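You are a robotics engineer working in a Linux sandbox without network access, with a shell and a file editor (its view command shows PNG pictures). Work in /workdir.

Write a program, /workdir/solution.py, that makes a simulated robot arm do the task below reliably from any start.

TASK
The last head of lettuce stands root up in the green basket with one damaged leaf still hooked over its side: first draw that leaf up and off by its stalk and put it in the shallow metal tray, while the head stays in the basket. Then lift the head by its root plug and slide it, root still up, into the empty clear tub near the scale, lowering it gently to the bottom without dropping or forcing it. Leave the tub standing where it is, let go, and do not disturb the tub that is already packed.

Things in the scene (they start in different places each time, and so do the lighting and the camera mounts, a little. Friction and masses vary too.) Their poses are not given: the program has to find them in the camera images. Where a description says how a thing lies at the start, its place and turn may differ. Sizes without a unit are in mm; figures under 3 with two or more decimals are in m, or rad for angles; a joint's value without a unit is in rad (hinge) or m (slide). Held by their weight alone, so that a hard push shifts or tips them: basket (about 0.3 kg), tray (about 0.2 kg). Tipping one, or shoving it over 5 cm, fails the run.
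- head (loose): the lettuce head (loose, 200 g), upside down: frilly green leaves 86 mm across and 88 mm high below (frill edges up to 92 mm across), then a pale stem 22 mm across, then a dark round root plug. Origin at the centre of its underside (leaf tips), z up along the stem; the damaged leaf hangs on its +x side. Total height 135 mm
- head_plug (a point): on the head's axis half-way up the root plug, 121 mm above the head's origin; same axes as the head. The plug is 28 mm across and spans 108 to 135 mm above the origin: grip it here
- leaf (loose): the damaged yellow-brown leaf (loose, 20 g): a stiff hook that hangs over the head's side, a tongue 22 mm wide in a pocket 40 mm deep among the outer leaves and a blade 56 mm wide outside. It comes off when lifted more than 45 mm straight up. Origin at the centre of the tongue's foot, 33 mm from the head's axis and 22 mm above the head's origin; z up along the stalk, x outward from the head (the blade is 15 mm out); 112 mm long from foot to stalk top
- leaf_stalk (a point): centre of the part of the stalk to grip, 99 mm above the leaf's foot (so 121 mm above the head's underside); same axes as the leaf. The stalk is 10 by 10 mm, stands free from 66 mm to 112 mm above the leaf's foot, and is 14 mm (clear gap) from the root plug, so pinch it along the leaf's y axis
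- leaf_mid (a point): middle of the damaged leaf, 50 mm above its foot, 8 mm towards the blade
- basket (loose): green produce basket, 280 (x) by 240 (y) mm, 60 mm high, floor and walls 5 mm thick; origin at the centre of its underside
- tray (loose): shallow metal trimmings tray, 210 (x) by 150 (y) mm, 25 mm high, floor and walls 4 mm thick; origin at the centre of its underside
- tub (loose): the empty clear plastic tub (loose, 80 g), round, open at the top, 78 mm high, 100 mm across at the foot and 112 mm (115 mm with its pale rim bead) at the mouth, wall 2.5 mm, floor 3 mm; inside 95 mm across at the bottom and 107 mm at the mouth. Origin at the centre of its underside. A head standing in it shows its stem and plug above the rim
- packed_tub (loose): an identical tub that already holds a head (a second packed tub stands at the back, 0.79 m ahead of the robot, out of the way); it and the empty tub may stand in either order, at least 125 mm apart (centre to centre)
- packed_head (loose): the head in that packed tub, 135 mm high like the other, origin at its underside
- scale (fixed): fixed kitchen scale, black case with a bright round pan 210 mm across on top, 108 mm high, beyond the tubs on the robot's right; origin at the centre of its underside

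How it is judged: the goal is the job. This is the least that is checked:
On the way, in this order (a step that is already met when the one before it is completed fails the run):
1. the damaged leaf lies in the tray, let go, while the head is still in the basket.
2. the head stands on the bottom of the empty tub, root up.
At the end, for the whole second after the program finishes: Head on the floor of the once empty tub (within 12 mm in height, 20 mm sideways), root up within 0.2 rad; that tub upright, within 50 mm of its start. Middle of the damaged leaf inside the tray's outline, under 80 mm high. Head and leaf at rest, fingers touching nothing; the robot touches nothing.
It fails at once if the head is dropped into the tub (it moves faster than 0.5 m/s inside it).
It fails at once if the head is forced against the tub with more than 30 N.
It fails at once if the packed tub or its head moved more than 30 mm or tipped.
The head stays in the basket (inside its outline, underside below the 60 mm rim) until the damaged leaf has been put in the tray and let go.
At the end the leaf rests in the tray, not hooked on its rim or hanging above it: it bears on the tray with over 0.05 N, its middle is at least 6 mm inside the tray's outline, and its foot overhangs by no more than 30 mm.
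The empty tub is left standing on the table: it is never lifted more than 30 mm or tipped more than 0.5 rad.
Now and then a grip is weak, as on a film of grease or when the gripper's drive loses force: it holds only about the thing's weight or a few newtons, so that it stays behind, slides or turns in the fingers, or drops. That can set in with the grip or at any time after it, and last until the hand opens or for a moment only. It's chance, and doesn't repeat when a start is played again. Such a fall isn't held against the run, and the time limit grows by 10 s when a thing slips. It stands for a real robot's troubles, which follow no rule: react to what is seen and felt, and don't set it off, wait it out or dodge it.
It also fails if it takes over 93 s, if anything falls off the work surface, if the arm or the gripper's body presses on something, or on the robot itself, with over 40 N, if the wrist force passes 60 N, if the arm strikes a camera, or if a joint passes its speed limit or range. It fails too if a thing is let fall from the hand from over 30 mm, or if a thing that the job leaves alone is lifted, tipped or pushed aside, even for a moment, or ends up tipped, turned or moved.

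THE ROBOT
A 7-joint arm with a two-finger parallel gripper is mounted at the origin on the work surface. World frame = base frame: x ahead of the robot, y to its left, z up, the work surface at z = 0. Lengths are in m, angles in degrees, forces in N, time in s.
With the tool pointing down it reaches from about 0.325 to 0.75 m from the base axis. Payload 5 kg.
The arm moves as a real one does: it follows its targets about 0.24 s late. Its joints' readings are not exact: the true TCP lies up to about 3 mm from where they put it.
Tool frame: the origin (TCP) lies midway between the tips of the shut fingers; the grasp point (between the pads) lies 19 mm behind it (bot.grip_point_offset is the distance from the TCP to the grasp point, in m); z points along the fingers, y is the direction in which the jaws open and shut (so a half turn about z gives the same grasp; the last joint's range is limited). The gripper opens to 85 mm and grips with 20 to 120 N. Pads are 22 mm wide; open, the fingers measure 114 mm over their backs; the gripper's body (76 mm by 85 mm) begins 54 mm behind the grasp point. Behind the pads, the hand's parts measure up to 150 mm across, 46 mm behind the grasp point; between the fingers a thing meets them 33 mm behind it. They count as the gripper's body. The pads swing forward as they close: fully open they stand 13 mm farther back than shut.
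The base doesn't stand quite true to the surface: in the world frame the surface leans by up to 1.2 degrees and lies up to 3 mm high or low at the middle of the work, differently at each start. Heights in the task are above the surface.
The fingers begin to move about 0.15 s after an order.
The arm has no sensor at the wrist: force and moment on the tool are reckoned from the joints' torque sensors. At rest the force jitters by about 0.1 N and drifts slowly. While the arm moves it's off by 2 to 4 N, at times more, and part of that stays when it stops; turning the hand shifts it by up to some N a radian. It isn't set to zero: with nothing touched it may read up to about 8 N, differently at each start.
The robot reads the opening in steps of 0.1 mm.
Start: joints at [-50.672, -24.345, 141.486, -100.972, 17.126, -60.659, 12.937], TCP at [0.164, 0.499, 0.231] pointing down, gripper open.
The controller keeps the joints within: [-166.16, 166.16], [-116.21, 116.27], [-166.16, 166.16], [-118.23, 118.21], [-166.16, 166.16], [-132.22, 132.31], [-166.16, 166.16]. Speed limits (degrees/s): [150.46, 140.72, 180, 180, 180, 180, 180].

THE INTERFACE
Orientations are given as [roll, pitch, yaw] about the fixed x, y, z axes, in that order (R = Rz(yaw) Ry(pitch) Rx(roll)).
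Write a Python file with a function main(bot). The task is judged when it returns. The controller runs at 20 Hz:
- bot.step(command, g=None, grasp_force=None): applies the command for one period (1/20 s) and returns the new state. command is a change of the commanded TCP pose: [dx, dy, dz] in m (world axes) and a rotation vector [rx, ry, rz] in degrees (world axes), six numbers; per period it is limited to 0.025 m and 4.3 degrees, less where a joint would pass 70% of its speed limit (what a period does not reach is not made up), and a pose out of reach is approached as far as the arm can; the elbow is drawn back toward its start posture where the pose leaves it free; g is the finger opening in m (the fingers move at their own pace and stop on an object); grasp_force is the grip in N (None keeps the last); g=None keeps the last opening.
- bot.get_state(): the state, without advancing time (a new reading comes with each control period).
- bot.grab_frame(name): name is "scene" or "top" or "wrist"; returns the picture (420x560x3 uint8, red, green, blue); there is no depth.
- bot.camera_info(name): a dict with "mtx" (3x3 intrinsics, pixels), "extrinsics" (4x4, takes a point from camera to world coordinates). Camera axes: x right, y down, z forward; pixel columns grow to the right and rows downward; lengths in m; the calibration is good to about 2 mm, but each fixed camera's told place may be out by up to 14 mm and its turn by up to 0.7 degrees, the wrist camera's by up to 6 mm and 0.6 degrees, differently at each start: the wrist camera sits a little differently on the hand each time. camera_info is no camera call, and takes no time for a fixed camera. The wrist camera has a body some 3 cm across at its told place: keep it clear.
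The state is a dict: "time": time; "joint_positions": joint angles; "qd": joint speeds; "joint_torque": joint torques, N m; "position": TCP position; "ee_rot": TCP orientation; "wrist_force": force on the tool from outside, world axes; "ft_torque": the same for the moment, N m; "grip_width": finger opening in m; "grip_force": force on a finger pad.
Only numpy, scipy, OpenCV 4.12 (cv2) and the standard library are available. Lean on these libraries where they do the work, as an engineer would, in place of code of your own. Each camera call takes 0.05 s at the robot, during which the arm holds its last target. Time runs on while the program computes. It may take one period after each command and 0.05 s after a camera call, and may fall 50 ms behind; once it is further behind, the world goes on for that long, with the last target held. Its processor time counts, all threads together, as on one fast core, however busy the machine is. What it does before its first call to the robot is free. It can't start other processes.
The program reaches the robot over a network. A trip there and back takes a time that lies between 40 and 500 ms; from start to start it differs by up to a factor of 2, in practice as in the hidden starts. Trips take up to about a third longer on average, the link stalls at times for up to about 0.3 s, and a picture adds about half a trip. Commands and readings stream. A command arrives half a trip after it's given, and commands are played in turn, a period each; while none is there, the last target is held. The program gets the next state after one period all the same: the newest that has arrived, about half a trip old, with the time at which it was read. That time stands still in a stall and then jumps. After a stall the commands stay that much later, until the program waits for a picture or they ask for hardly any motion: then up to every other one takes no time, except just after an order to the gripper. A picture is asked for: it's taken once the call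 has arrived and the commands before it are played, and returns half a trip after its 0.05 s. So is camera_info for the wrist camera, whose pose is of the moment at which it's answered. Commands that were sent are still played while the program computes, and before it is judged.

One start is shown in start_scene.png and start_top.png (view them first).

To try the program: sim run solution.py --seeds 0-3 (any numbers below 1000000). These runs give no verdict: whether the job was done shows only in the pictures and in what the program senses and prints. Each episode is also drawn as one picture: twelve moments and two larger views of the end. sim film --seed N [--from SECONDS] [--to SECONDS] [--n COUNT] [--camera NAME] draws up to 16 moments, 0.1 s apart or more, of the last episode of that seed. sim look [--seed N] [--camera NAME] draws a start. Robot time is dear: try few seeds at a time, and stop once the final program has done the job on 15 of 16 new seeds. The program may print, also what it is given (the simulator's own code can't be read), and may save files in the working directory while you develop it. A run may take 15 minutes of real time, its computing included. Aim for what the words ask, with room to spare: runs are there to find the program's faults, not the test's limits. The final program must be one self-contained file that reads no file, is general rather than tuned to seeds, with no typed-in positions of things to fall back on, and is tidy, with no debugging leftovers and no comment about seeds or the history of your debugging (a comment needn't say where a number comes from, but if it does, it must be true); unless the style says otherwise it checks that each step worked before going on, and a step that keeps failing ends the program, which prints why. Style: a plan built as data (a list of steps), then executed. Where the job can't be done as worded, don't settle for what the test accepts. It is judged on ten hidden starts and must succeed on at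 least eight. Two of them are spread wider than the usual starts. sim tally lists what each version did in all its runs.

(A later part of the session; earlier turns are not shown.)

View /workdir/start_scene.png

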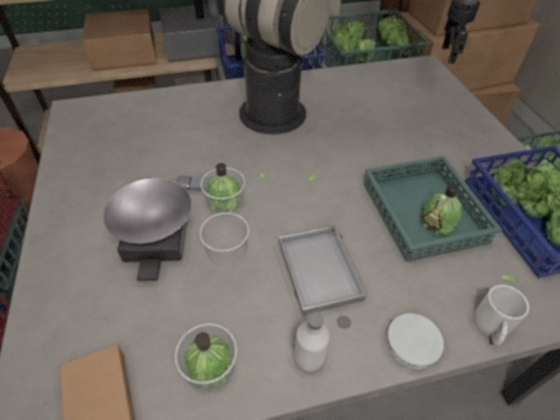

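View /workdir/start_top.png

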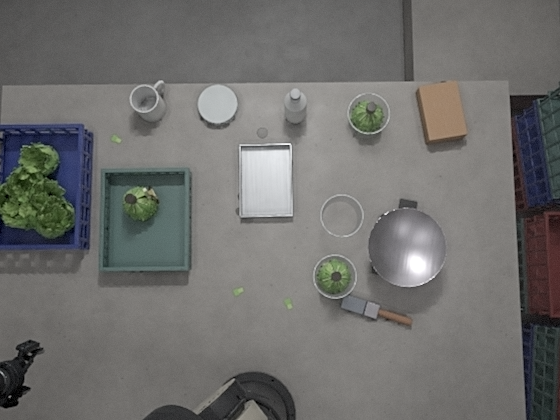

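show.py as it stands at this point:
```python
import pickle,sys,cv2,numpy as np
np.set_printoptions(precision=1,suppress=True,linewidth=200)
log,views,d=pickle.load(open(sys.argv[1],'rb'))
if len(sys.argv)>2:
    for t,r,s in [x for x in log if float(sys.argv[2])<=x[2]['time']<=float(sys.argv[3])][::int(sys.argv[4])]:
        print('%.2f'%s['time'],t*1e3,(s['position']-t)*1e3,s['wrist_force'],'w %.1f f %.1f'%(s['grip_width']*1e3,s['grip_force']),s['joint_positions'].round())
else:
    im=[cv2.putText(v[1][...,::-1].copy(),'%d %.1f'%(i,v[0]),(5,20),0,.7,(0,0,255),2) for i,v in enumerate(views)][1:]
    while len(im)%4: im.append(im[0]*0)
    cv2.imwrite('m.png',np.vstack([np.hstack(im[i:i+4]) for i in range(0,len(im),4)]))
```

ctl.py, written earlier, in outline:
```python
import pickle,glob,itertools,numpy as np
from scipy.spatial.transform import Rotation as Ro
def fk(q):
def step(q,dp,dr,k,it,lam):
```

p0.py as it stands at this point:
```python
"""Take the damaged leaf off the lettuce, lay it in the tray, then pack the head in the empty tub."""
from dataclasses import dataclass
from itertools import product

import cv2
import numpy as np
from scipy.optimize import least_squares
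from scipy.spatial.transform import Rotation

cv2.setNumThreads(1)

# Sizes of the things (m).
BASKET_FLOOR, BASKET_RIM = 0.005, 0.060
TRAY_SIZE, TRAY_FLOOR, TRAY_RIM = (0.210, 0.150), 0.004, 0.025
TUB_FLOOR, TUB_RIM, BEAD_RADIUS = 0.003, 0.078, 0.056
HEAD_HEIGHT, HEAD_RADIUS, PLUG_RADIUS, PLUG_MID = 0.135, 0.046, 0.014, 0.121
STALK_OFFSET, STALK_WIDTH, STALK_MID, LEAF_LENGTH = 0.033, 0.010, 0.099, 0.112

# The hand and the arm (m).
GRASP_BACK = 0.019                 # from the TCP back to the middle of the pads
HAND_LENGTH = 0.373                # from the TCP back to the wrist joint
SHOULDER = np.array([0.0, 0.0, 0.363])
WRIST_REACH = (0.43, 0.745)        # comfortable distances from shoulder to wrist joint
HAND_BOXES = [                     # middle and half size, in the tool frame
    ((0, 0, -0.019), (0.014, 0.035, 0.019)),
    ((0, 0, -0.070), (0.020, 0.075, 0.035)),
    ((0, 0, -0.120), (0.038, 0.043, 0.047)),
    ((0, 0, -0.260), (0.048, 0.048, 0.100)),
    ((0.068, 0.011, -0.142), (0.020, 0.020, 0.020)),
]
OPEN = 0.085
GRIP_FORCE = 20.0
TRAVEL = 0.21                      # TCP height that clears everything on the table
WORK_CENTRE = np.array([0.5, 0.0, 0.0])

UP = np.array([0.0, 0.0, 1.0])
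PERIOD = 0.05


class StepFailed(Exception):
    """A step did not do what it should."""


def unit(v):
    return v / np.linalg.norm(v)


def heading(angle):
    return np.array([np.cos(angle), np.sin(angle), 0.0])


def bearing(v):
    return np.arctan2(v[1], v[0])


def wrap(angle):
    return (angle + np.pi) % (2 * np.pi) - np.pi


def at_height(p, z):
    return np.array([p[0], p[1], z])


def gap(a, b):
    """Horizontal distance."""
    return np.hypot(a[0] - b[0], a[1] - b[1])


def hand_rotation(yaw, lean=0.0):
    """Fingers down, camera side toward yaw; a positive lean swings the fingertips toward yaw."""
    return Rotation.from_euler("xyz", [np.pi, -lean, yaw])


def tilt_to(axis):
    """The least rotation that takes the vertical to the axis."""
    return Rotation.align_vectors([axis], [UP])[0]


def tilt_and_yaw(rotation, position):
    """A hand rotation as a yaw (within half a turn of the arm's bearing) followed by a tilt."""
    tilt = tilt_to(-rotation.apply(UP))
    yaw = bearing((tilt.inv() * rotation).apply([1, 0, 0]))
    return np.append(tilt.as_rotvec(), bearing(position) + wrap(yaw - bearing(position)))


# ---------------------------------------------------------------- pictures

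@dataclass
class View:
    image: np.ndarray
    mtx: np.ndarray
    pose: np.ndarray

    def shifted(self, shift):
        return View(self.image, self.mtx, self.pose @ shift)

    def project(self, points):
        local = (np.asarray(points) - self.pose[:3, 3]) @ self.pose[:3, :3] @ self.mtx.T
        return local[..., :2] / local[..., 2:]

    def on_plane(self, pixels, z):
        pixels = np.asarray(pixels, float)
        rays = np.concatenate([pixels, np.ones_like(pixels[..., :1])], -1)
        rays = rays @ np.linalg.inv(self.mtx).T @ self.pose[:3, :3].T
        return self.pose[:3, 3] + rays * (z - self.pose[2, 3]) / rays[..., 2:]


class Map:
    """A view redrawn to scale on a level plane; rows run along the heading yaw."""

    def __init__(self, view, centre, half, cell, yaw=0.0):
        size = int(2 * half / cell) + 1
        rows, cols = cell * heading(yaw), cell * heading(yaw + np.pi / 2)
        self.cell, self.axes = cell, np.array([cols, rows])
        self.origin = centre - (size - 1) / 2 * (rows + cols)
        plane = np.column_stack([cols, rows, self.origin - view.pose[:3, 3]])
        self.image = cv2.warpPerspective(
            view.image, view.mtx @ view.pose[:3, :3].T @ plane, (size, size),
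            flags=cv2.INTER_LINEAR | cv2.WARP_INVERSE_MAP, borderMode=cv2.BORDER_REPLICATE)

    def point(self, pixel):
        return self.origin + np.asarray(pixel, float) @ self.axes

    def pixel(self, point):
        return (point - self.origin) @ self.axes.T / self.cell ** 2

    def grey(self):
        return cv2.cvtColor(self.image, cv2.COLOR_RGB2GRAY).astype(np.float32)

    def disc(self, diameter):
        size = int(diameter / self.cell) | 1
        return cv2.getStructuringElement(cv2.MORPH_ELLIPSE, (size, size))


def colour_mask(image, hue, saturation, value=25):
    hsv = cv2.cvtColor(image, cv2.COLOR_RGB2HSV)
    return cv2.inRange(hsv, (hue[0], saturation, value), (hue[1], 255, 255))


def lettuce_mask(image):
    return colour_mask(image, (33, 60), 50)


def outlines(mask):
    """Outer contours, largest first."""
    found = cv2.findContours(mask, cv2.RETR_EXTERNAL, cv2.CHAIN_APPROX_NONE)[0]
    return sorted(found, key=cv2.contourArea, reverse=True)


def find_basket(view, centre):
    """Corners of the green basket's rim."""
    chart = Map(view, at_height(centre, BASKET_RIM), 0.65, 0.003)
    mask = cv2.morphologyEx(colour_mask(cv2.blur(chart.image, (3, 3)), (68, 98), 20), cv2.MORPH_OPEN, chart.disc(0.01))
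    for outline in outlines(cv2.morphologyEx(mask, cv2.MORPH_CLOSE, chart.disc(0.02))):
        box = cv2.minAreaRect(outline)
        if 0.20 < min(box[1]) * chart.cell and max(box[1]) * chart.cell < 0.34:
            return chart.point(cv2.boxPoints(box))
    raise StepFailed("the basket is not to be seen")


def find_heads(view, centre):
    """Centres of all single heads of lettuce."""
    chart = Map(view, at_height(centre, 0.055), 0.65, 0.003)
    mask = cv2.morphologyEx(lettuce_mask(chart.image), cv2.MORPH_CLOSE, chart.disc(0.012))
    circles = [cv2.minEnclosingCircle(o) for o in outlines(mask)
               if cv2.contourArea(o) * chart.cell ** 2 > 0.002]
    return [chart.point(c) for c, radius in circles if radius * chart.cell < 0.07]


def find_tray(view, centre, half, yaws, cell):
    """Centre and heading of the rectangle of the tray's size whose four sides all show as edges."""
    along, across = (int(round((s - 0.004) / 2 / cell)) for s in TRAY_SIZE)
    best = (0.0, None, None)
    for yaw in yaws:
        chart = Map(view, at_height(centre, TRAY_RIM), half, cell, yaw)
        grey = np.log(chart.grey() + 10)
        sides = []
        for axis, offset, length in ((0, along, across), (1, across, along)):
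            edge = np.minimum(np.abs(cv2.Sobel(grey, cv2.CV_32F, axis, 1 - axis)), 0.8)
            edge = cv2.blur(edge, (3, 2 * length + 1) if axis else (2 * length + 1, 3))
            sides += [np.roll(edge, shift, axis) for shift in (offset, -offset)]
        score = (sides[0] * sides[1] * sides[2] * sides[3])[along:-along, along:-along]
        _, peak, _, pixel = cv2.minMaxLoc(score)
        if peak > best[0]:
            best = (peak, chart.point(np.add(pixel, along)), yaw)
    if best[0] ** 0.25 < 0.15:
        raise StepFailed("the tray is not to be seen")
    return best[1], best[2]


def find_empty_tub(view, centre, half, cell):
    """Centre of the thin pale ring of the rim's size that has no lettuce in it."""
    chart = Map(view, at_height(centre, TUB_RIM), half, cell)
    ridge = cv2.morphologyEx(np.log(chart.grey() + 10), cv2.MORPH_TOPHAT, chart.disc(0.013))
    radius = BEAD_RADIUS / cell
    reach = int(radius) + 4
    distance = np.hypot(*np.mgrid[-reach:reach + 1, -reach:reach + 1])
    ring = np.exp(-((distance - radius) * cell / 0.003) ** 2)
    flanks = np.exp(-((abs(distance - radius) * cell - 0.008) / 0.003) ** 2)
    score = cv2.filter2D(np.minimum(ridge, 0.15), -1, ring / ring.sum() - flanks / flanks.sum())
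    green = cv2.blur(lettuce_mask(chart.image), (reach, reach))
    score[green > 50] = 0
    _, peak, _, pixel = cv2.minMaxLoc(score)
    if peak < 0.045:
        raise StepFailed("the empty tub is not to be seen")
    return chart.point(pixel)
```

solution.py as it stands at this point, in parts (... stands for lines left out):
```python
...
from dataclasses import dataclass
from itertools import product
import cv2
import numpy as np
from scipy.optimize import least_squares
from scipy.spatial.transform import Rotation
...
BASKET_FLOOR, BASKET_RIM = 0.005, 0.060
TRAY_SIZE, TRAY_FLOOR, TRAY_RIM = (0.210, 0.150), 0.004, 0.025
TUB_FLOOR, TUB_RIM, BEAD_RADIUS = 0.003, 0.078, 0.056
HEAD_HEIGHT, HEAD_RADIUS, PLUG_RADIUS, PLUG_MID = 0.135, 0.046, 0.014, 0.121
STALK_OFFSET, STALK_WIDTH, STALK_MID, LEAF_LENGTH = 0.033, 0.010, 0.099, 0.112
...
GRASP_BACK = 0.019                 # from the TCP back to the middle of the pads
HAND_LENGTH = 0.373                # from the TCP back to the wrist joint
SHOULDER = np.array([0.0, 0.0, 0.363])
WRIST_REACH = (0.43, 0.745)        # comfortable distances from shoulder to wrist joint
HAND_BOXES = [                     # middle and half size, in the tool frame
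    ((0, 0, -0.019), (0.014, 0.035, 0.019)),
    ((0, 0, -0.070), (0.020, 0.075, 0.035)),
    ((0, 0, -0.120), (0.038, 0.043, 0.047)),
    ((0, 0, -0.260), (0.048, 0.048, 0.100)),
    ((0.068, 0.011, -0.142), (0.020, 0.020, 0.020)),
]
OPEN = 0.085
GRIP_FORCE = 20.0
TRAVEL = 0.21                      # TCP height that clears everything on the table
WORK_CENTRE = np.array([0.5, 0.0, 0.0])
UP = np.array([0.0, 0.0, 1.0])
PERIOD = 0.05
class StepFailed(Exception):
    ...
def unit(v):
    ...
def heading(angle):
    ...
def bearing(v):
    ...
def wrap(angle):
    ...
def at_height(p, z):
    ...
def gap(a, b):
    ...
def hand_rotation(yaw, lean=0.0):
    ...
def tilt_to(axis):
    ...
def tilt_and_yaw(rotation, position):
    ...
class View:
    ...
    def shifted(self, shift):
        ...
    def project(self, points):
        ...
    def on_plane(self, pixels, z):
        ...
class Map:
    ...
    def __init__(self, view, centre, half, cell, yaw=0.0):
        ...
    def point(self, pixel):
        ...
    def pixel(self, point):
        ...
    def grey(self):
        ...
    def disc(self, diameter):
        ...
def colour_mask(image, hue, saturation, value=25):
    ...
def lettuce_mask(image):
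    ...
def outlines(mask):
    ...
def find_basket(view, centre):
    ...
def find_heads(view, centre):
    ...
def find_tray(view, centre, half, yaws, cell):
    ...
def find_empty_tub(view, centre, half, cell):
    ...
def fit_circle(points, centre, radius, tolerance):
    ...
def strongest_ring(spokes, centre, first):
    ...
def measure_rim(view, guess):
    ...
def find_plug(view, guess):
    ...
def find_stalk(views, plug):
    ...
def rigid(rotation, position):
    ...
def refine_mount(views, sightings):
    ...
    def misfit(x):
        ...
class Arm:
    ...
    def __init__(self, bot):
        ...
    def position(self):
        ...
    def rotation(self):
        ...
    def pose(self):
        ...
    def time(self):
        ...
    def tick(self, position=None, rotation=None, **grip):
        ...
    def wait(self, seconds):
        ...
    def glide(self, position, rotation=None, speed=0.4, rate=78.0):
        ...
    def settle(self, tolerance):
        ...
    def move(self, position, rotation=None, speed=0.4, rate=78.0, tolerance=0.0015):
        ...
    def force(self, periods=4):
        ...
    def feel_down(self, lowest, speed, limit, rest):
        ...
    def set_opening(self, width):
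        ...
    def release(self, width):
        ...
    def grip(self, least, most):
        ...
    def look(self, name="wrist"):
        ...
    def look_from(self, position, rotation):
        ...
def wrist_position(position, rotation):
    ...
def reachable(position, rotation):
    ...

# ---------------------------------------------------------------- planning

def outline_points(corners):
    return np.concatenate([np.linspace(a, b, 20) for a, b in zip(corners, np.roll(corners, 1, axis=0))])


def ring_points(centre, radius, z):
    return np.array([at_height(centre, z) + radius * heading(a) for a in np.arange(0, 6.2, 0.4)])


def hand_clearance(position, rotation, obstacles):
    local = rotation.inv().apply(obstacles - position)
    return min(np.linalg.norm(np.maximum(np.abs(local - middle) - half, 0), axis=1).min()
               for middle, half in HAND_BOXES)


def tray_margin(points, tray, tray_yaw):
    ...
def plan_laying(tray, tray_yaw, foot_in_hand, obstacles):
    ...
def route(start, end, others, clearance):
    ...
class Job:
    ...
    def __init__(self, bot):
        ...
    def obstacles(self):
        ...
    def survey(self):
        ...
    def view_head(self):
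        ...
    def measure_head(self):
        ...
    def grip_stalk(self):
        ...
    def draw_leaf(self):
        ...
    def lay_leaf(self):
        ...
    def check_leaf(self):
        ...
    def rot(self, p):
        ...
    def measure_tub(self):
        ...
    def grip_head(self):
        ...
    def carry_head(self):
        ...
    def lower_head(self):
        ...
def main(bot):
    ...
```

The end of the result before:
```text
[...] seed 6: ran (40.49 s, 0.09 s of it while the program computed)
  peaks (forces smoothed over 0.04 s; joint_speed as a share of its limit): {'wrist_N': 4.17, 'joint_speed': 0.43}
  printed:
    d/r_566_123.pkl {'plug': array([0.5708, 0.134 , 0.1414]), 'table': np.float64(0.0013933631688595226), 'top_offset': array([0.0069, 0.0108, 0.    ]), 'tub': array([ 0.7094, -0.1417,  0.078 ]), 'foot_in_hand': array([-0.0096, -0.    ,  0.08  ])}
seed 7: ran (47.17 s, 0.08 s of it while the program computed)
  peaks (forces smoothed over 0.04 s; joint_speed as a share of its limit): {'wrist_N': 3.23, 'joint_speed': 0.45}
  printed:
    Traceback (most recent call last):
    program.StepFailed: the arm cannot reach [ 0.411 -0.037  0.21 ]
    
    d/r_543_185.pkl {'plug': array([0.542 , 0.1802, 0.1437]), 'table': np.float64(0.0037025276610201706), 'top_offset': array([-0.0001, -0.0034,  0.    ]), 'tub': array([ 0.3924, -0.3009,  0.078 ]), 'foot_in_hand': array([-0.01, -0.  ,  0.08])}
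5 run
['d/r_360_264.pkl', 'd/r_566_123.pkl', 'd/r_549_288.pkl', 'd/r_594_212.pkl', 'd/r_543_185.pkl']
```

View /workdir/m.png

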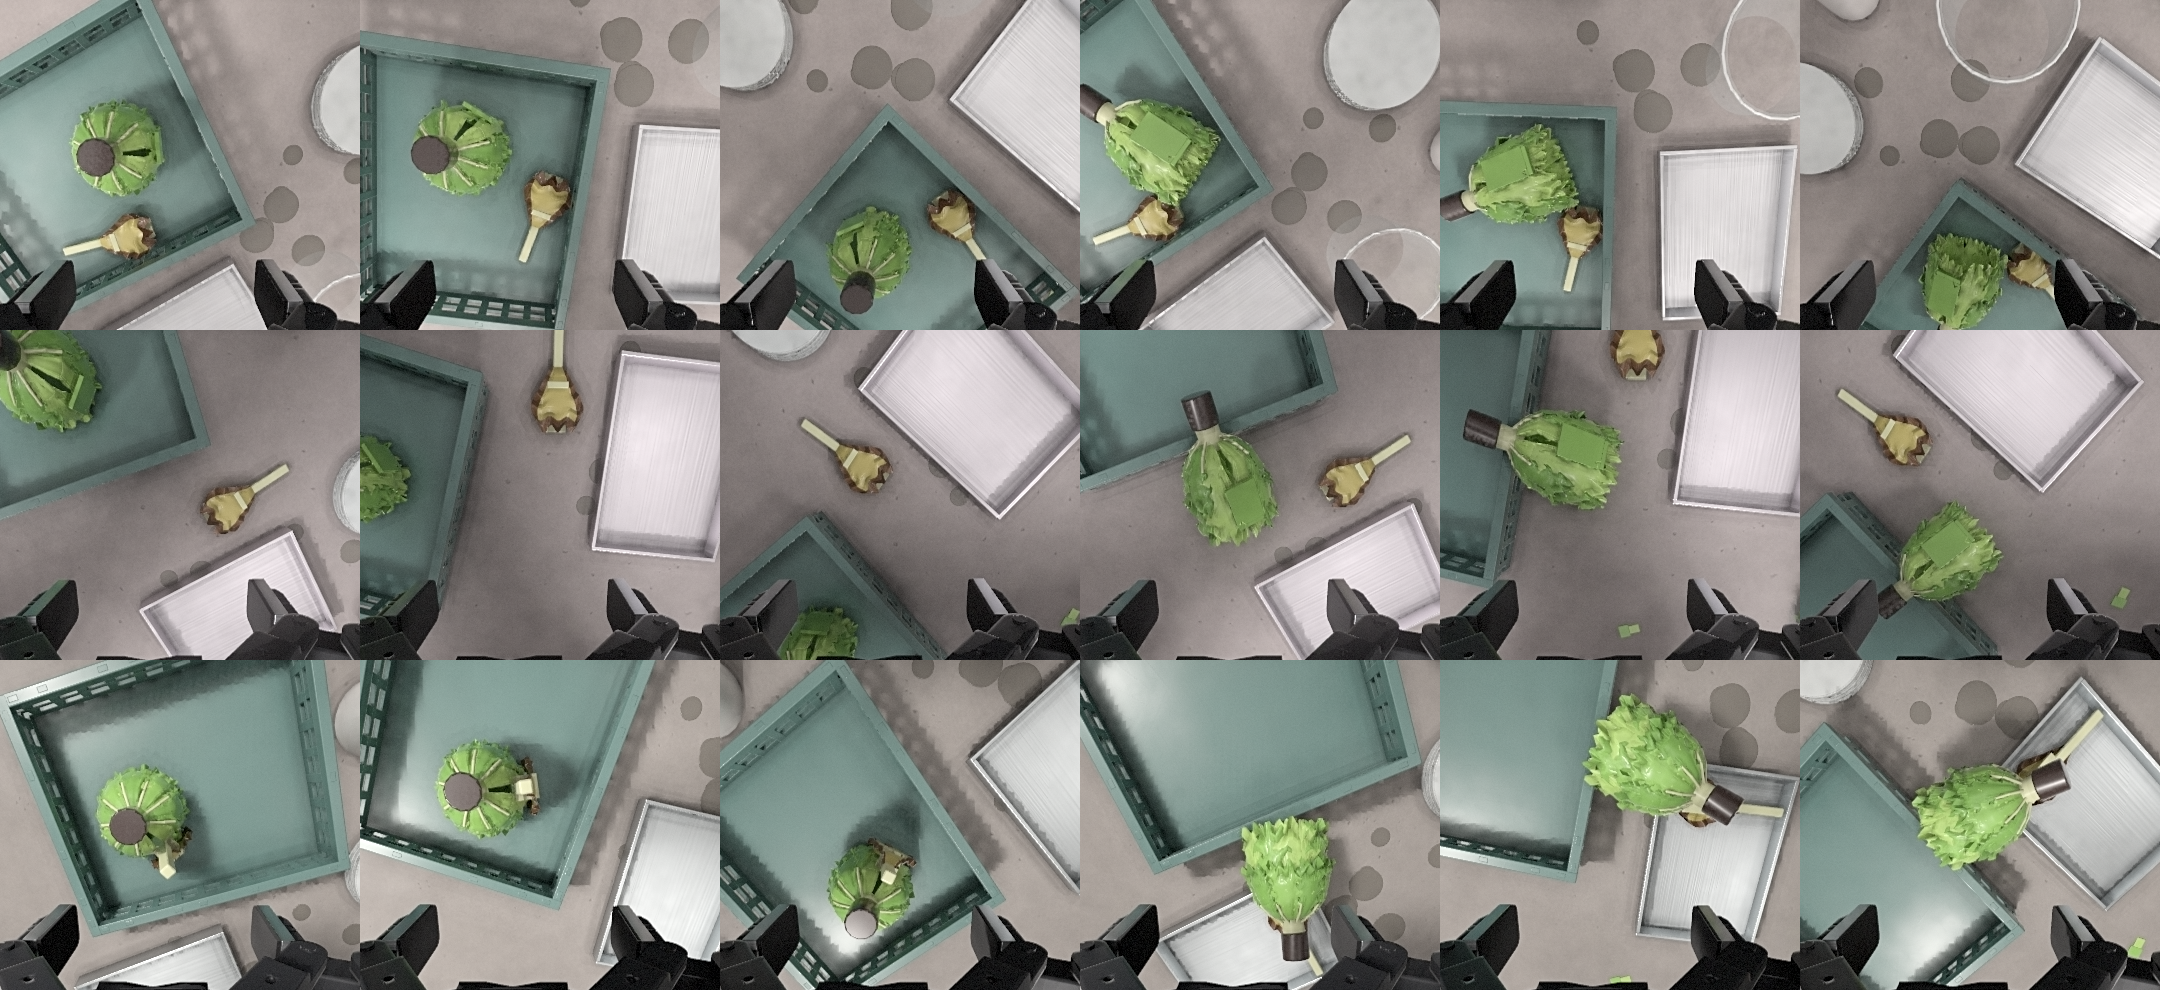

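```bash
cd /workdir; python3 show.py d/r_360_264.pkl 3 15 12;  python3 show.py d/r_543_185.pkl 36 47 12; python3 - <<'E'
from ctl import *
rng=np.random.default_rng(0)
for j3 in (166,150,130,110,90,70):
  for j2 in (-10,-30,-50):
    q=np.radians([-100,j2,j3,-118,0,0,0]); p,R,J,ps=fk(q); w=ps[5]; print(j3,j2,w.round(3),'r %.3f d %.3f'%(np.hypot(*w[:2]),np.linalg.norm(w-[0,0,.363])))
E
```

```text
3.02 [360.6 264.5 190. ] [-10.1  16.4   3. ] [ 0.7 -0.3 -0.3] w 85.4 f 0.0 [ -92.  -11.  166. -118.    4.  -51.  -18.]
3.62 [360.6 264.5 190. ] [-8.5 15.   2.9] [-0.3  0.8 -0.9] w 85.4 f 0.0 [ -92.  -11.  166. -118.    4.  -51.  -19.]
4.17 [360.6 264.5 190. ] [2.7 2.  1.3] [0.4 1.2 0.4] w 85.4 f 0.0 [ -95.  -12.  166. -118.    4.  -51.  -22.]
4.82 [360.6 264.5 190. ] [2.7 2.1 1.3] [-0.2  1.3  0.9] w 85.4 f 0.0 [ -95.  -12.  166. -118.    4.  -51.  -22.]
5.39 [360.6 264.5 190. ] [2.6 2.2 1.3] [-0.2  1.1  0.5] w 85.4 f 0.0 [ -95.  -11.  166. -118.    4.  -51.  -22.]
6.02 [360.6 264.5 190. ] [2.6 2.2 1.3] [0.4 1.3 0.3] w 85.4 f 0.0 [ -95.  -11.  166. -118.    4.  -51.  -22.]
6.97 [356.5 264.2 191.2] [6.8 2.3 0.2] [0.4 1.5 1. ] w 85.4 f 0.0 [ -95.  -11.  166. -118.    4.  -51.  -22.]
7.55 [313.  247.8 190.2] [43.2 18.4  4.7] [ 1.7 -0.5 -1. ] w 85.4 f 0.0 [ -94.  -11.  166. -118.    4.  -52.   -6.]
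8.17 [303.6 244.2 190. ] [34.5 24.1 15.6] [ 2.2 -1.3 -1.1] w 85.4 f 0.0 [ -92.   -8.  166. -118.    5.  -54.   31.]
8.78 [303.6 244.2 190. ] [32.4 24.3 16.5] [ 1.8  0.  -1. ] w 85.4 f 0.0 [ -92.   -8.  166. -118.    5.  -55.   35.]
9.37 [332.1 265.7 204.6] [3.8 2.8 1.9] [ 1.5  0.  -1. ] w 85.4 f 0.0 [ -92.   -8.  166. -118.    5.  -55.   35.]
9.96 [304.6 244.9 190.5] [30.5 23.4 15.9] [ 1.7 -0.4  0.3] w 85.4 f 0.0 [ -92.   -8.  166. -118.    5.  -55.   35.]
10.56 [303.6 244.2 190. ] [30.3 24.  16.5] [ 1.3 -0.5 -0.5] w 85.4 f 0.0 [ -91.   -8.  166. -118.    5.  -55.   36.]
11.16 [303.6 244.2 190. ] [30.3 24.  16.5] [ 1.6 -0.7 -0.6] w 85.4 f 0.0 [ -91.   -8.  166. -118.    5.  -55.   36.]
11.78 [320.1 257.3 199. ] [13.8 10.9  7.5] [ 1.5 -0.7 -0.6] w 85.4 f 0.0 [ -91.   -8.  166. -118.    5.  -55.   36.]
12.36 [303.6 244.2 190. ] [30.1 24.1 16.4] [ 1.9 -0.8 -0.6] w 85.4 f 0.0 [ -91.   -8.  166. -118.    5.  -55.   36.]
12.97 [303.6 244.2 190. ] [30.1 24.1 16.5] [ 1.6 -0.6 -0.9] w 85.4 f 0.0 [ -91.   -8.  166. -118.    5.  -55.   36.]
36.02 [ 400.6 -275.6  211.8] [ -6.1 -21.5   0.4] [-4.  -3.6  0.7] w 85.0 f 0.0 [-139.  -38.  128. -108.   12.  -60.  114.]
36.62 [ 416.8 -225.   211.4] [-13.6 -43.2   0.5] [-3.8 -5.4  1.3] w 85.0 f 0.0 [-138.  -31.  134. -109.    8.  -61.  102.]
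37.23 [ 437.4 -160.8  210.9] [-16.2 -52.6   0.7] [-2.4 -5.6  0.7] w 85.0 f 0.0 [-139.  -23.  145. -111.    3.  -61.   77.]
37.84 [457.  -99.4 210.4] [-16.4 -48.6   0.9] [-0.7 -6.7 -0.2] w 85.0 f 0.0 [-142.  -17.  159. -111.    1.  -61.   41.]
38.41 [470.8 -56.4 210.1] [-11.5 -36.6   1.4] [ 0.2 -5.2 -0.5] w 85.0 f 0.0 [-141.  -15.  163. -111.    3.  -59.    7.]
39.05 [475.2 -42.6 210. ] [-2.8 -9.   1.2] [ 0.5 -3.8 -0.2] w 85.0 f 0.0 [-138.  -14.  164. -112.    4.  -56.  -19.]
40.02 [465.  -41.7 210. ] [10.3 -0.9  0.2] [ 0.2 -3.8  1.2] w 85.0 f 0.0 [-137.  -14.  164. -112.    5.  -55.  -25.]
40.58 [417.8 -37.5 210. ] [37.7 -3.1 -0.7] [ 1.4 -4.5 -0.8] w 85.0 f 0.0 [-134.  -11.  163. -116.    4.  -54.   -6.]
41.21 [410.5 -36.8 210. ] [21.4 -1.5  8.4] [ 1.3 -5.7  0.6] w 85.0 f 0.0 [-134.   -6.  166. -118.    3.  -56.   33.]
41.82 [410.5 -36.8 210. ] [19.6 -1.6  9. ] [-0.1 -5.1 -0.2] w 85.0 f 0.0 [-134.   -6.  166. -118.    3.  -57.   35.]
42.38 [418.6 -37.5 213.7] [11.5 -1.   5.3] [-0.1 -5.5 -0.5] w 85.0 f 0.0 [-134.   -6.  166. -118.    3.  -57.   35.]
43.02 [410.5 -36.8 210. ] [19.3 -1.9  9.1] [-0.3 -5.7 -0.6] w 85.0 f 0.0 [-134.   -6.  166. -118.    3.  -57.   35.]
43.62 [410.5 -36.8 210. ] [19.3 -1.9  9.1] [-1.  -5.3 -0.7] w 85.0 f 0.0 [-134.   -6.  166. -118.    3.  -57.   36.]
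44.22 [415.4 -37.3 212.3] [14.6 -1.3  6.9] [-0.1 -5.  -0.7] w 85.0 f 0.0 [-134.   -6.  166. -118.    3.  -57.   36.]
44.80 [410.5 -36.8 210. ] [19.4 -1.6  9.1] [-0.3 -5.1 -1. ] w 85.0 f 0.0 [-134.   -6.  166. -118.    3.  -57.   36.]
45.40 [410.5 -36.8 210. ] [19.4 -1.7  9.1] [-0.4 -5.3 -1.2] w 85.0 f 0.0 [-134.   -6.  166. -118.    3.  -57.   36.]
166 -10 [0.39 0.23 0.58] r 0.451 d 0.499
166 -30 [0.4  0.28 0.46] r 0.489 d 0.499
166 -50 [0.4  0.3  0.34] r 0.499 d 0.499
150 -10 [0.44 0.15 0.59] r 0.460 d 0.512
150 -30 [0.45 0.21 0.5 ] r 0.494 d 0.513
150 -50 [0.45 0.24 0.4 ] r 0.512 d 0.513
130 -10 [0.46 0.03 0.61] r 0.460 d 0.522
130 -30 [0.47 0.11 0.56] r 0.485 d 0.522
130 -50 [0.48 0.16 0.48] r 0.509 d 0.522
110 -10 [ 0.44 -0.08  0.63] r 0.449 d 0.522
110 -30 [0.46 0.01 0.61] r 0.457 d 0.522
110 -50 [0.47 0.09 0.57] r 0.479 d 0.522
90 -10 [ 0.38 -0.19  0.65] r 0.427 d 0.514
90 -30 [ 0.4  -0.08  0.67] r 0.411 d 0.514
90 -50 [0.42 0.02 0.66] r 0.422 d 0.514
70 -10 [ 0.29 -0.26  0.67] r 0.396 d 0.498
70 -30 [ 0.32 -0.15  0.72] r 0.349 d 0.498
70 -50 [ 0.34 -0.02  0.73] r 0.338 d 0.498
```

```bash
cd /workdir; cat > p0c.py <<'E'


def triangulate(views, pixels):
    """The point nearest to all lines of sight, and its greatest distance from any of them."""
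    eyes = np.array([view.pose[:3, 3] for view in views])
    rays = [unit(view.on_plane(pixel, 0.0) - eye) for view, pixel, eye in zip(views, pixels, eyes)]
    across = np.array([np.eye(3) - np.outer(ray, ray) for ray in rays])
    point = np.linalg.lstsq(np.vstack(across), np.einsum("nij,nj->ni", across, eyes).ravel())[0]
    return point, max(np.linalg.norm(a @ (point - eye)) for a, eye in zip(across, eyes))


def centroid(mask_or_outline):
    moments = cv2.moments(mask_or_outline)
    return np.array([moments["m10"], moments["m01"]]) / moments["m00"]


def find_leaf(view, guess, half):
    """Middle of the leaf's blade and tip of its stalk, at the guess's height; None if it does not show."""
    chart = Map(view, guess, half, 0.001)
    coloured = colour_mask(chart.image, (6, 30), 70, 40)
    whole = coloured | colour_mask(chart.image, (22, 37), 26, 60)
    whole = cv2.morphologyEx(whole, cv2.MORPH_CLOSE, chart.disc(0.003))
    whole = cv2.morphologyEx(whole, cv2.MORPH_OPEN, chart.disc(0.006))
    count, labels = cv2.connectedComponents(whole)
    yellow = np.bincount(labels[colour_mask(chart.image, (18, 28), 70, 40) > 0], minlength=count)
    yellow[(np.bincount(labels.ravel()) * chart.cell ** 2 > 0.008) | (np.arange(count) == 0)] = 0
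    if yellow.max() * chart.cell ** 2 < 0.00015:
        return None
    leaf = labels == yellow.argmax()
    blade = centroid(coloured * leaf)
    pixels = np.argwhere(leaf)[:, ::-1]
    distance = np.linalg.norm(pixels - blade, axis=1)
    tip = pixels[distance > distance.max() - 0.004 / chart.cell].mean(axis=0)
    return chart.point(blade), chart.point(tip)


def locate_fallen_leaf(views, guess):
    """The tip of the stalk, and the direction from there to the leaf's foot."""
    seen = [(view, find_leaf(view, guess, 0.14)) for view in views]
    seen = [(view, view.project(np.array(points))) for view, points in seen if points]
    for size in (3, 2):
        for group in combinations(seen, size):
            used, pixels = zip(*group)
            (blade, _), (tip, miss) = (triangulate(used, p) for p in np.swapaxes(pixels, 0, 1))
            if miss < 0.004 and 0.055 < np.linalg.norm(blade - tip) < 0.095:
                return tip, unit(blade - tip)
    raise StepFailed("the fallen leaf does not show clearly")


def find_body(view, guess, half, others):
    """Outline, in the view, of the head of lettuce nearest to the guess, leaving out the other heads."""
    mask = lettuce_mask(view.image)
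    for other in others:
        shell = np.vstack([ring_points(other, 0.050, z) for z in (0.0, 0.09)])
        cv2.fillConvexPoly(mask, cv2.convexHull(view.project(shell).clip(-1e4, 1e4).astype(np.int32)), 0)
    mask = cv2.morphologyEx(mask, cv2.MORPH_CLOSE, np.ones((5, 5), np.uint8))
    mask = cv2.morphologyEx(mask, cv2.MORPH_OPEN, np.ones((3, 3), np.uint8))
    hulls = [cv2.convexHull(o) for o in outlines(mask) if cv2.contourArea(o) > 1200]
    distances = [gap(view.on_plane(centroid(hull), guess[2]), guess) for hull in hulls]
    if not hulls or min(distances) > half:
        raise StepFailed("the head is not to be seen")
    return hulls[np.argmin(distances)]


def plug_likeness(view, hull):
    """High where a pixel is neither green nor teal, and either dark or amid the leaves."""
    red, green, blue = cv2.split(cv2.GaussianBlur(view.image, (0, 0), 1).astype(np.float32) + 3)
    dull = (2 * green / (red + blue) < 1.09) & (red > 0.97 * blue) & (red > 0.94 * green) & (blue > 0.7 * red)
    background = cv2.medianBlur(view.image[..., 1].copy(), 101).astype(np.float32)
    darkness = np.clip((0.85 - green / (background + 1)) / 0.25, 0, 1)
    darkness[FINGER_ROW:] = 0
    return dull * cv2.fillConvexPoly(darkness, hull, 1.0)


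def locate_fallen_head(views, guess, others):
    """The middle of the root plug, and the head's axis toward it, whichever way the head lies."""
    hulls = [find_body(view, guess, 0.08, others) for view in views]
    body, _ = triangulate(views, [centroid(hull) for hull in hulls])
    rise, turn = np.meshgrid(np.radians(np.arange(-40, 91, 4)), np.radians(np.arange(0, 360, 4)))
    axes = np.stack([np.cos(rise) * np.cos(turn), np.cos(rise) * np.sin(turn), np.sin(rise)], -1).reshape(-1, 3)
    places = body + (PLUG_MID - BODY_MID) * axes
    maps = [plug_likeness(view, hull) for view, hull in zip(views, hulls)]
    score = np.mean([map_coordinates(cv2.GaussianBlur(likeness, (0, 0), 6), view.project(places).T[::-1], order=1)
                     for view, likeness in zip(views, maps)], axis=0)
    if score.max() < 0.3:
        raise StepFailed("the root plug does not show clearly")
    plug = places[score.argmax()]
    used, pixels = [], []
    for view, likeness in zip(views, maps):
        radius = 0.024 * view.mtx[0, 0] / np.linalg.norm(plug - view.pose[:3, 3])
        window = cv2.circle(np.zeros_like(likeness), view.project(plug).astype(int), int(radius), 1.0, -1)
        blob = ((likeness * window) > 0.5).astype(np.uint8)
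        if blob.sum() > 0.5 * radius ** 2:
            used.append(view)
            pixels.append(centroid(blob))
    if len(used) > 1:
        refined, miss = triangulate(used, pixels)
        if miss < 0.004 and np.linalg.norm(refined - plug) < 0.015:
            plug = refined
    print("  dbg", score.max().round(2), len(used), np.linalg.norm(plug-body).round(3), body.round(3), (plug-places[score.argmax()]).round(3))
    return plug, unit(plug - body)


def held_body(view):
    """Middle of the leaves of the head in the hand, in camera axes, judged by their outline's place and size."""
    mask = cv2.morphologyEx(lettuce_mask(view.image), cv2.MORPH_OPEN, np.ones((3, 3), np.uint8))
    pixels = np.argwhere(mask)[:, ::-1]
    return pixels
E
python3 - <<'E'
s=open('p0.py').read()
s=s.replace("import product","import combinations, product").replace("from scipy.optimize","from scipy.ndimage import map_coordinates\nfrom scipy.optimize")
s=s.replace("0.078, 0.056","0.078, 0.0573").replace("STALK_OFFSET, STALK_WIDTH,","BODY_MID = 0.045                   # height of the middle of the head's leaves\nSTALK_OFFSET,").replace("0.033, 0.010, 0.099","0.033, 0.099")
s=s.replace("OPEN = 0.085","FINGER_ROW = 255                   # the hand shows below this row of the wrist picture\nOPEN = 0.085")
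s=s.replace('''def hand_rotation(''','''def ring_points(centre, radius, z):
    return np.array([at_height(centre, z) + radius * heading(a) for a in np.linspace(0, 2 * np.pi, 20, endpoint=False)])


def hand_rotation(''')
open('p0.py','w').write(s)
E
cat > t3.py <<'E'
exec(open('p0.py').read()+open('p0b.py').read()+open('p0c.py').read())
import pickle,glob,time
np.set_printoptions(precision=3,suppress=True)
rows=[]
for f in sorted(glob.glob('d/drop_*')):
    log,views,d=pickle.load(open(f,'rb')); V=[View(*v[1:4]) for v in views]; print(f)
    ims=[v.image[...,::-1].copy() for v in V]
    def draw(idx,a,b):
        for i in idx: cv2.line(ims[i],*V[i].project(np.array([a,b])).round().astype(int),(0,0,255),1); cv2.circle(ims[i],V[i].project(a).round().astype(int),3,(255,0,0),-1)
    r=find_leaf(V[5],at_height(views[5][4][:3,3],.015),.3); print(r)
    try:
        tip,u=locate_fallen_leaf(V[4:7],r[0]); print('leaf',tip,u,d['table']); draw([4,5,6],tip,tip+.112*u)
    except Exception as e: print(e)
    for idx in ([9,10,11],[1,2,3],[4,5,6]):
      try:
        g=at_height(views[idx[1]][4][:3,3],.045); g=V[idx[1]].on_plane(centroid(find_body(V[idx[1]],g,.3,d['packed'])),.045)
        t=time.process_time(); p,a=locate_fallen_head([V[i] for i in idx],g,d['packed']); print('head',p,a,d['plug'],time.process_time()-t); draw(idx,p,p-.121*a)
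      except Exception as e: print(e)
    rows.append(np.hstack([ims[i][:330,80:440] for i in (4,5,6,9,10,11)]))
cv2.imwrite('m.png',np.vstack(rows))
E
python3 t3.py
```

View /workdir/m.png

```text
d/drop_549_288.pkl
(array([0.67 , 0.102, 0.015]), array([0.841, 0.135, 0.015]))
leaf [ 0.753  0.115 -0.002] [-0.975 -0.163  0.153] -0.007045229557559231
  dbg 0.54 2 0.078 [0.547 0.15  0.051] [-0.003  0.004 -0.001]
head [0.56  0.219 0.086] [0.164 0.883 0.439] [0.557 0.294 0.133] 0.027737582999999955
  dbg 0.98 3 0.081 [0.56  0.294 0.051] [-0.     0.001  0.005]
head [0.558 0.297 0.131] [-0.032  0.031  0.999] [0.557 0.294 0.133] 0.02685428100000009
  dbg 0.53 2 0.076 [0.554 0.305 0.02 ] [0. 0. 0.]
head [0.549 0.312 0.095] [-0.058  0.087  0.995] [0.557 0.294 0.133] 0.02590807000000006
d/drop_566_123.pkl
(array([0.52 , 0.044, 0.015]), array([0.44 , 0.064, 0.015]))
leaf [0.444 0.064 0.024] [ 0.967 -0.228  0.113] 0.0013933631688595226
  dbg 0.48 2 0.076 [0.584 0.098 0.041] [0. 0. 0.]
head [0.568 0.163 0.077] [-0.214  0.857  0.469] [0.571 0.134 0.141] 0.03103735800000007
  dbg 0.98 3 0.086 [0.576 0.132 0.056] [ 0.001 -0.     0.01 ]
head [0.574 0.132 0.142] [-0.021  0.001  1.   ] [0.571 0.134 0.141] 0.030457787000000014
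  dbg 0.85 2 0.076 [0.569 0.138 0.042] [0. 0. 0.]
head [0.567 0.139 0.118] [-0.028  0.021  0.999] [0.571 0.134 0.141] 0.031048536999999987
d/drop_594_212.pkl
(array([0.607, 0.176, 0.015]), array([0.627, 0.185, 0.015]))
the fallen leaf does not show clearly
  dbg 0.86 3 0.077 [0.624 0.069 0.064] [-0.002 -0.002 -0.001]
head [0.56  0.099 0.032] [-0.819  0.393 -0.417] [0.592 0.216 0.139] 0.02661816100000003
  dbg 0.94 3 0.076 [0.597 0.219 0.033] [0. 0. 0.]
head [0.594 0.218 0.109] [-0.032 -0.014  0.999] [0.592 0.216 0.139] 0.02576429999999985
  dbg 0.92 3 0.084 [0.593 0.222 0.044] [ 0.001 -0.001  0.008]
head [0.592 0.22  0.128] [-0.017 -0.028  0.999] [0.592 0.216 0.139] 0.02588891999999987
```

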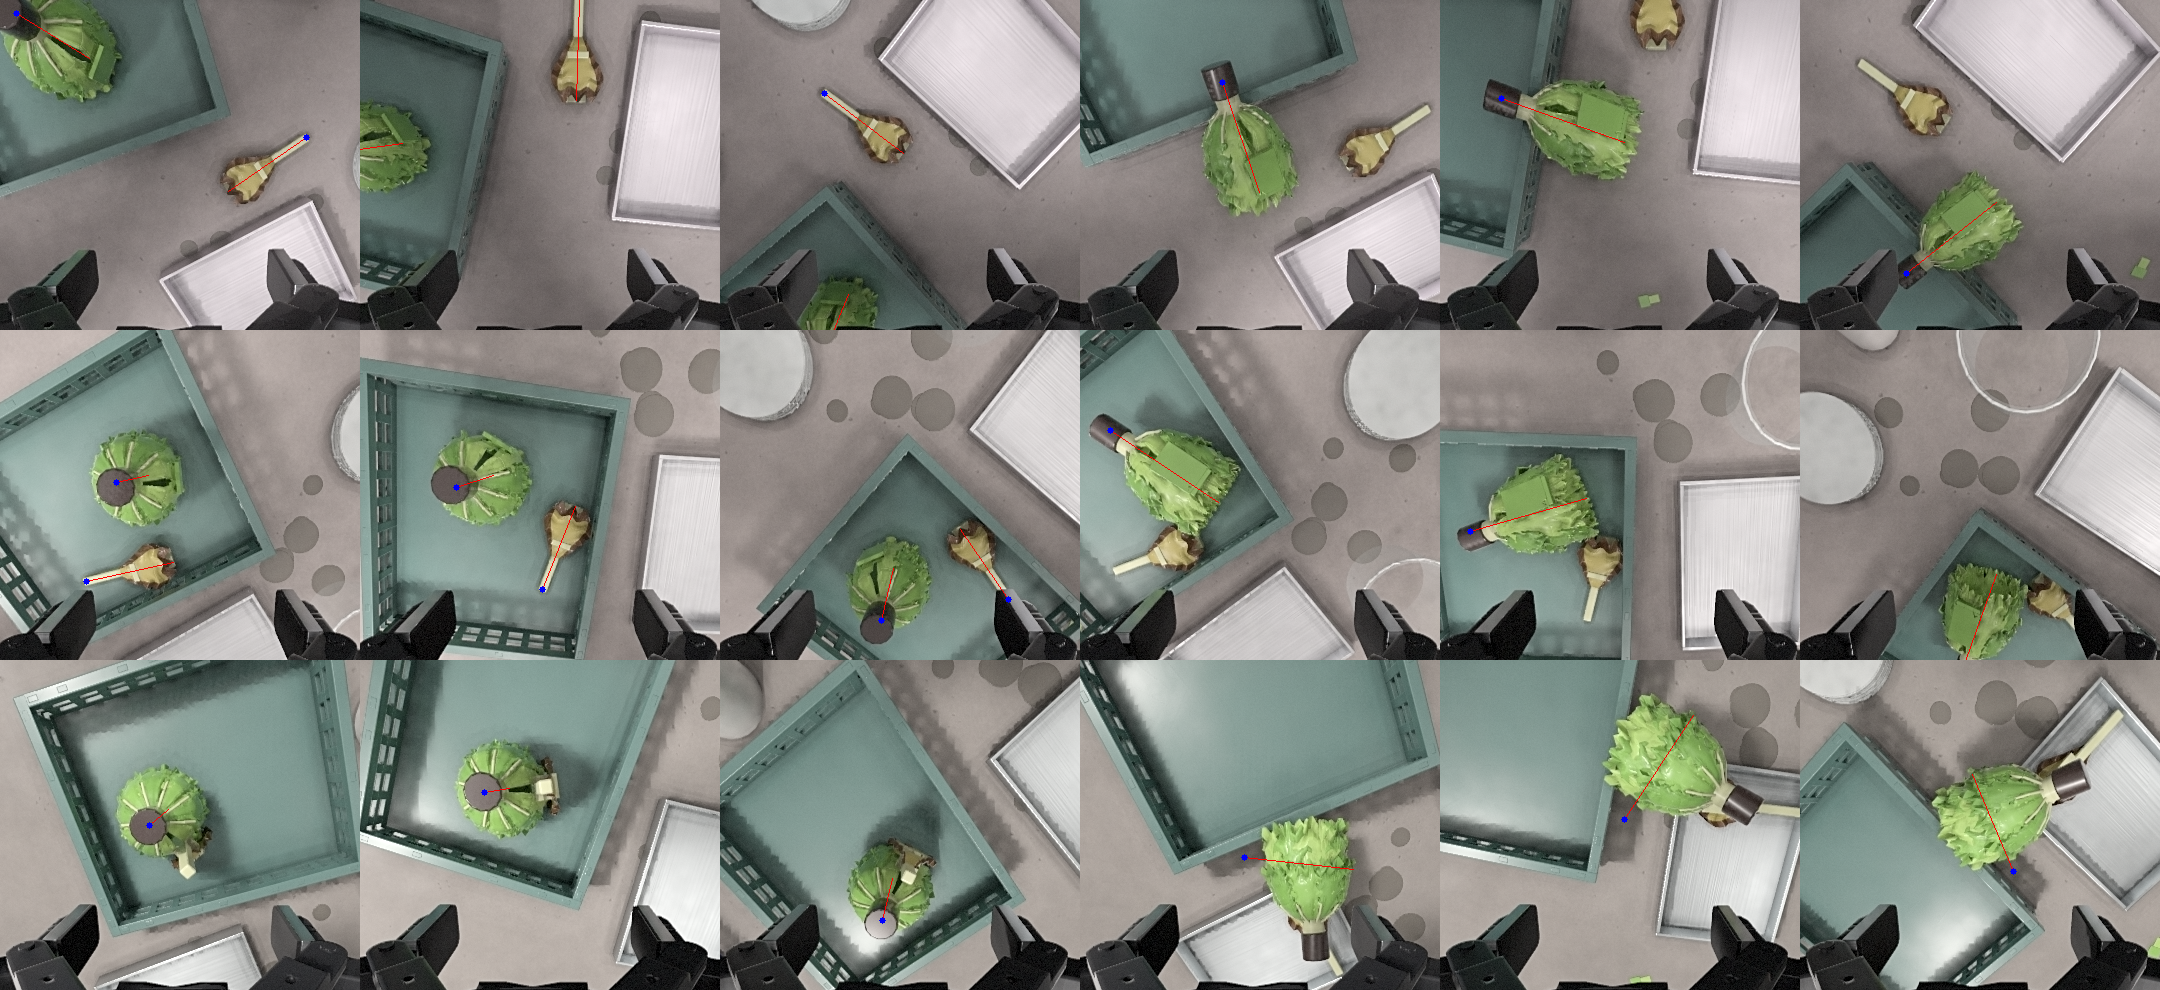

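```bash
cd /workdir; python3 - <<'E'
s=open('p0c.py').read()
s=s.replace('''def locate_fallen_head''','''def stem_likeness(view, hull):
    """High where a pixel has the stem's pale colour or lies amid the leaves."""
    return cv2.fillConvexPoly(colour_mask(view.image, (20, 48), 26, 50) / np.float32(255), hull, 1.0)


def sample(views, maps, points, blur):
    """Mean over the views of the blurred maps' values where the points show."""
    return np.mean([map_coordinates(cv2.GaussianBlur(values, (0, 0), blur), view.project(points).T[::-1], order=1)
                    for view, values in zip(views, maps)], axis=0)


def locate_fallen_head''')
a=s.index("    score = np.mean([map_coo"); b=s.index("    if score.max() < 0.3")
s=s[:a]+'''    stems = [stem_likeness(view, hull) for view, hull in zip(views, hulls)]
    score = sample(views, maps, places, 6) * (0.1 + sample(views, stems, body + (STEM_MID - BODY_MID) * axes, 3))
'''+s[b:]
s=s.replace("score.max() < 0.3","score.max() < 0.2")
a=s.index("def held_body")
s=s[:a]+'''def held_body(view, expected):
    """Middle of the leaves of the head in the hand, judged by their outline's place and size."""
    chart = Map(view, expected, 0.062, 0.0005)
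    mask = cv2.morphologyEx(lettuce_mask(chart.image), cv2.MORPH_OPEN, chart.disc(0.003))
    pixels = cv2.findNonZero(mask & chart.disc(0.124))
    if pixels is None:
        raise StepFailed("the head is not to be seen in the hand")
    centre, radius = cv2.minEnclosingCircle(pixels)
    eye = view.pose[:3, 3]
    return eye + (chart.point(centre) - eye) * HEAD_RADIUS / (radius * chart.cell)
'''
s=s.replace("mask & chart.disc(0.124)","cv2.bitwise_and(mask, mask, mask=cv2.resize(chart.disc(0.124), mask.shape))")
open('p0c.py','w').write(s)
s=open('p0.py').read()
s=s.replace("BODY_MID = 0.045                   # height of the middle of the head's leaves","BODY_MID, STEM_MID = 0.045, 0.100  # heights of the middles of the head's leaves and of its stem")
open('p0.py','w').write(s)
E
cat >> t3.py <<'E'
for f in ('d/r_649_98.pkl','d/r_420_307.pkl'):
    log,views,d=pickle.load(open(f,'rb'))
    for i in (10,11,12):
        v=View(*views[i][1:4]); H=views[i][4]; g=H[:3,3]-.019*H[:3,2]; print(f,(held_body(v,g-.06*UP)-g)*1e3)
    for t,r,s in log:
        if views[6][0]-1.2<s['time']<views[6][0]: print(round(s['position'][2]*1e3-d['table']*1e3,1),s['wrist_force'][2].round(1),end='; ')
E
python3 t3.py
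```

```text
d/drop_549_288.pkl
(array([0.67 , 0.102, 0.015]), array([0.841, 0.135, 0.015]))
leaf [ 0.753  0.115 -0.002] [-0.975 -0.163  0.153] -0.007045229557559231
  dbg 0.59 2 0.078 [0.547 0.15  0.051] [-0.003  0.004 -0.001]
head [0.56  0.219 0.086] [0.164 0.883 0.439] [0.557 0.294 0.133] 0.02982834600000006
  dbg 1.07 3 0.081 [0.56  0.294 0.051] [-0.     0.001  0.005]
head [0.558 0.297 0.131] [-0.032  0.031  0.999] [0.557 0.294 0.133] 0.02980418600000001
  dbg 0.41 2 0.076 [0.554 0.305 0.02 ] [0. 0. 0.]
head [0.549 0.312 0.095] [-0.058  0.087  0.995] [0.557 0.294 0.133] 0.028014183000000026
d/drop_566_123.pkl
(array([0.52 , 0.044, 0.015]), array([0.44 , 0.064, 0.015]))
leaf [0.444 0.064 0.024] [ 0.967 -0.228  0.113] 0.0013933631688595226
  dbg 0.53 2 0.076 [0.584 0.098 0.041] [0. 0. 0.]
head [0.568 0.163 0.077] [-0.214  0.857  0.469] [0.571 0.134 0.141] 0.033567182000000084
  dbg 1.07 3 0.086 [0.576 0.132 0.056] [ 0.001 -0.     0.01 ]
head [0.574 0.132 0.142] [-0.021  0.001  1.   ] [0.571 0.134 0.141] 0.03382112199999998
  dbg 0.94 2 0.076 [0.569 0.138 0.042] [0. 0. 0.]
head [0.567 0.139 0.118] [-0.028  0.021  0.999] [0.571 0.134 0.141] 0.033901472000000155
d/drop_594_212.pkl
(array([0.607, 0.176, 0.015]), array([0.627, 0.185, 0.015]))
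the fallen leaf does not show clearly
  dbg 0.9 3 0.077 [0.624 0.069 0.064] [-0.003 -0.001  0.003]
head [0.562 0.099 0.031] [-0.811  0.393 -0.433] [0.592 0.216 0.139] 0.028519764000000114
  dbg 1.04 3 0.076 [0.597 0.219 0.033] [0. 0. 0.]
head [0.594 0.218 0.109] [-0.032 -0.014  0.999] [0.592 0.216 0.139] 0.027978822999999986
  dbg 1.01 3 0.084 [0.593 0.222 0.044] [ 0.001 -0.001  0.008]
head [0.592 0.22  0.128] [-0.017 -0.028  0.999] [0.592 0.216 0.139] 0.028116133000000154
d/r_649_98.pkl [  0.726  -0.435 -64.66 ]
d/r_649_98.pkl [  0.249  -0.679 -66.57 ]
d/r_649_98.pkl [ -0.143  -0.146 -65.879]
76.0 1.1; 74.3 2.0; 72.8 2.3; 71.5 2.4; 69.9 2.1; 68.0 3.2; 66.5 2.4; 64.9 2.2; 63.4 0.8; 62.0 1.8; 60.9 2.5; 59.8 1.6; 58.9 1.6; 58.5 1.7; d/r_420_307.pkl [  0.043  -1.357 -66.882]
d/r_420_307.pkl [ -0.662  -0.75  -70.07 ]
d/r_420_307.pkl [ -0.906  -0.59  -68.699]
77.1 -3.8; 76.3 -4.1; 74.8 -4.3; 72.6 -3.5; 71.1 -4.1; 70.1 -3.8; 68.6 -4.4; 67.3 -3.2; 66.8 -3.1; 65.3 -3.3; 63.8 -3.4; 62.4 -3.0; 60.0 0.3; 59.4 1.9; 58.6 3.1; 57.9 2.1;
```

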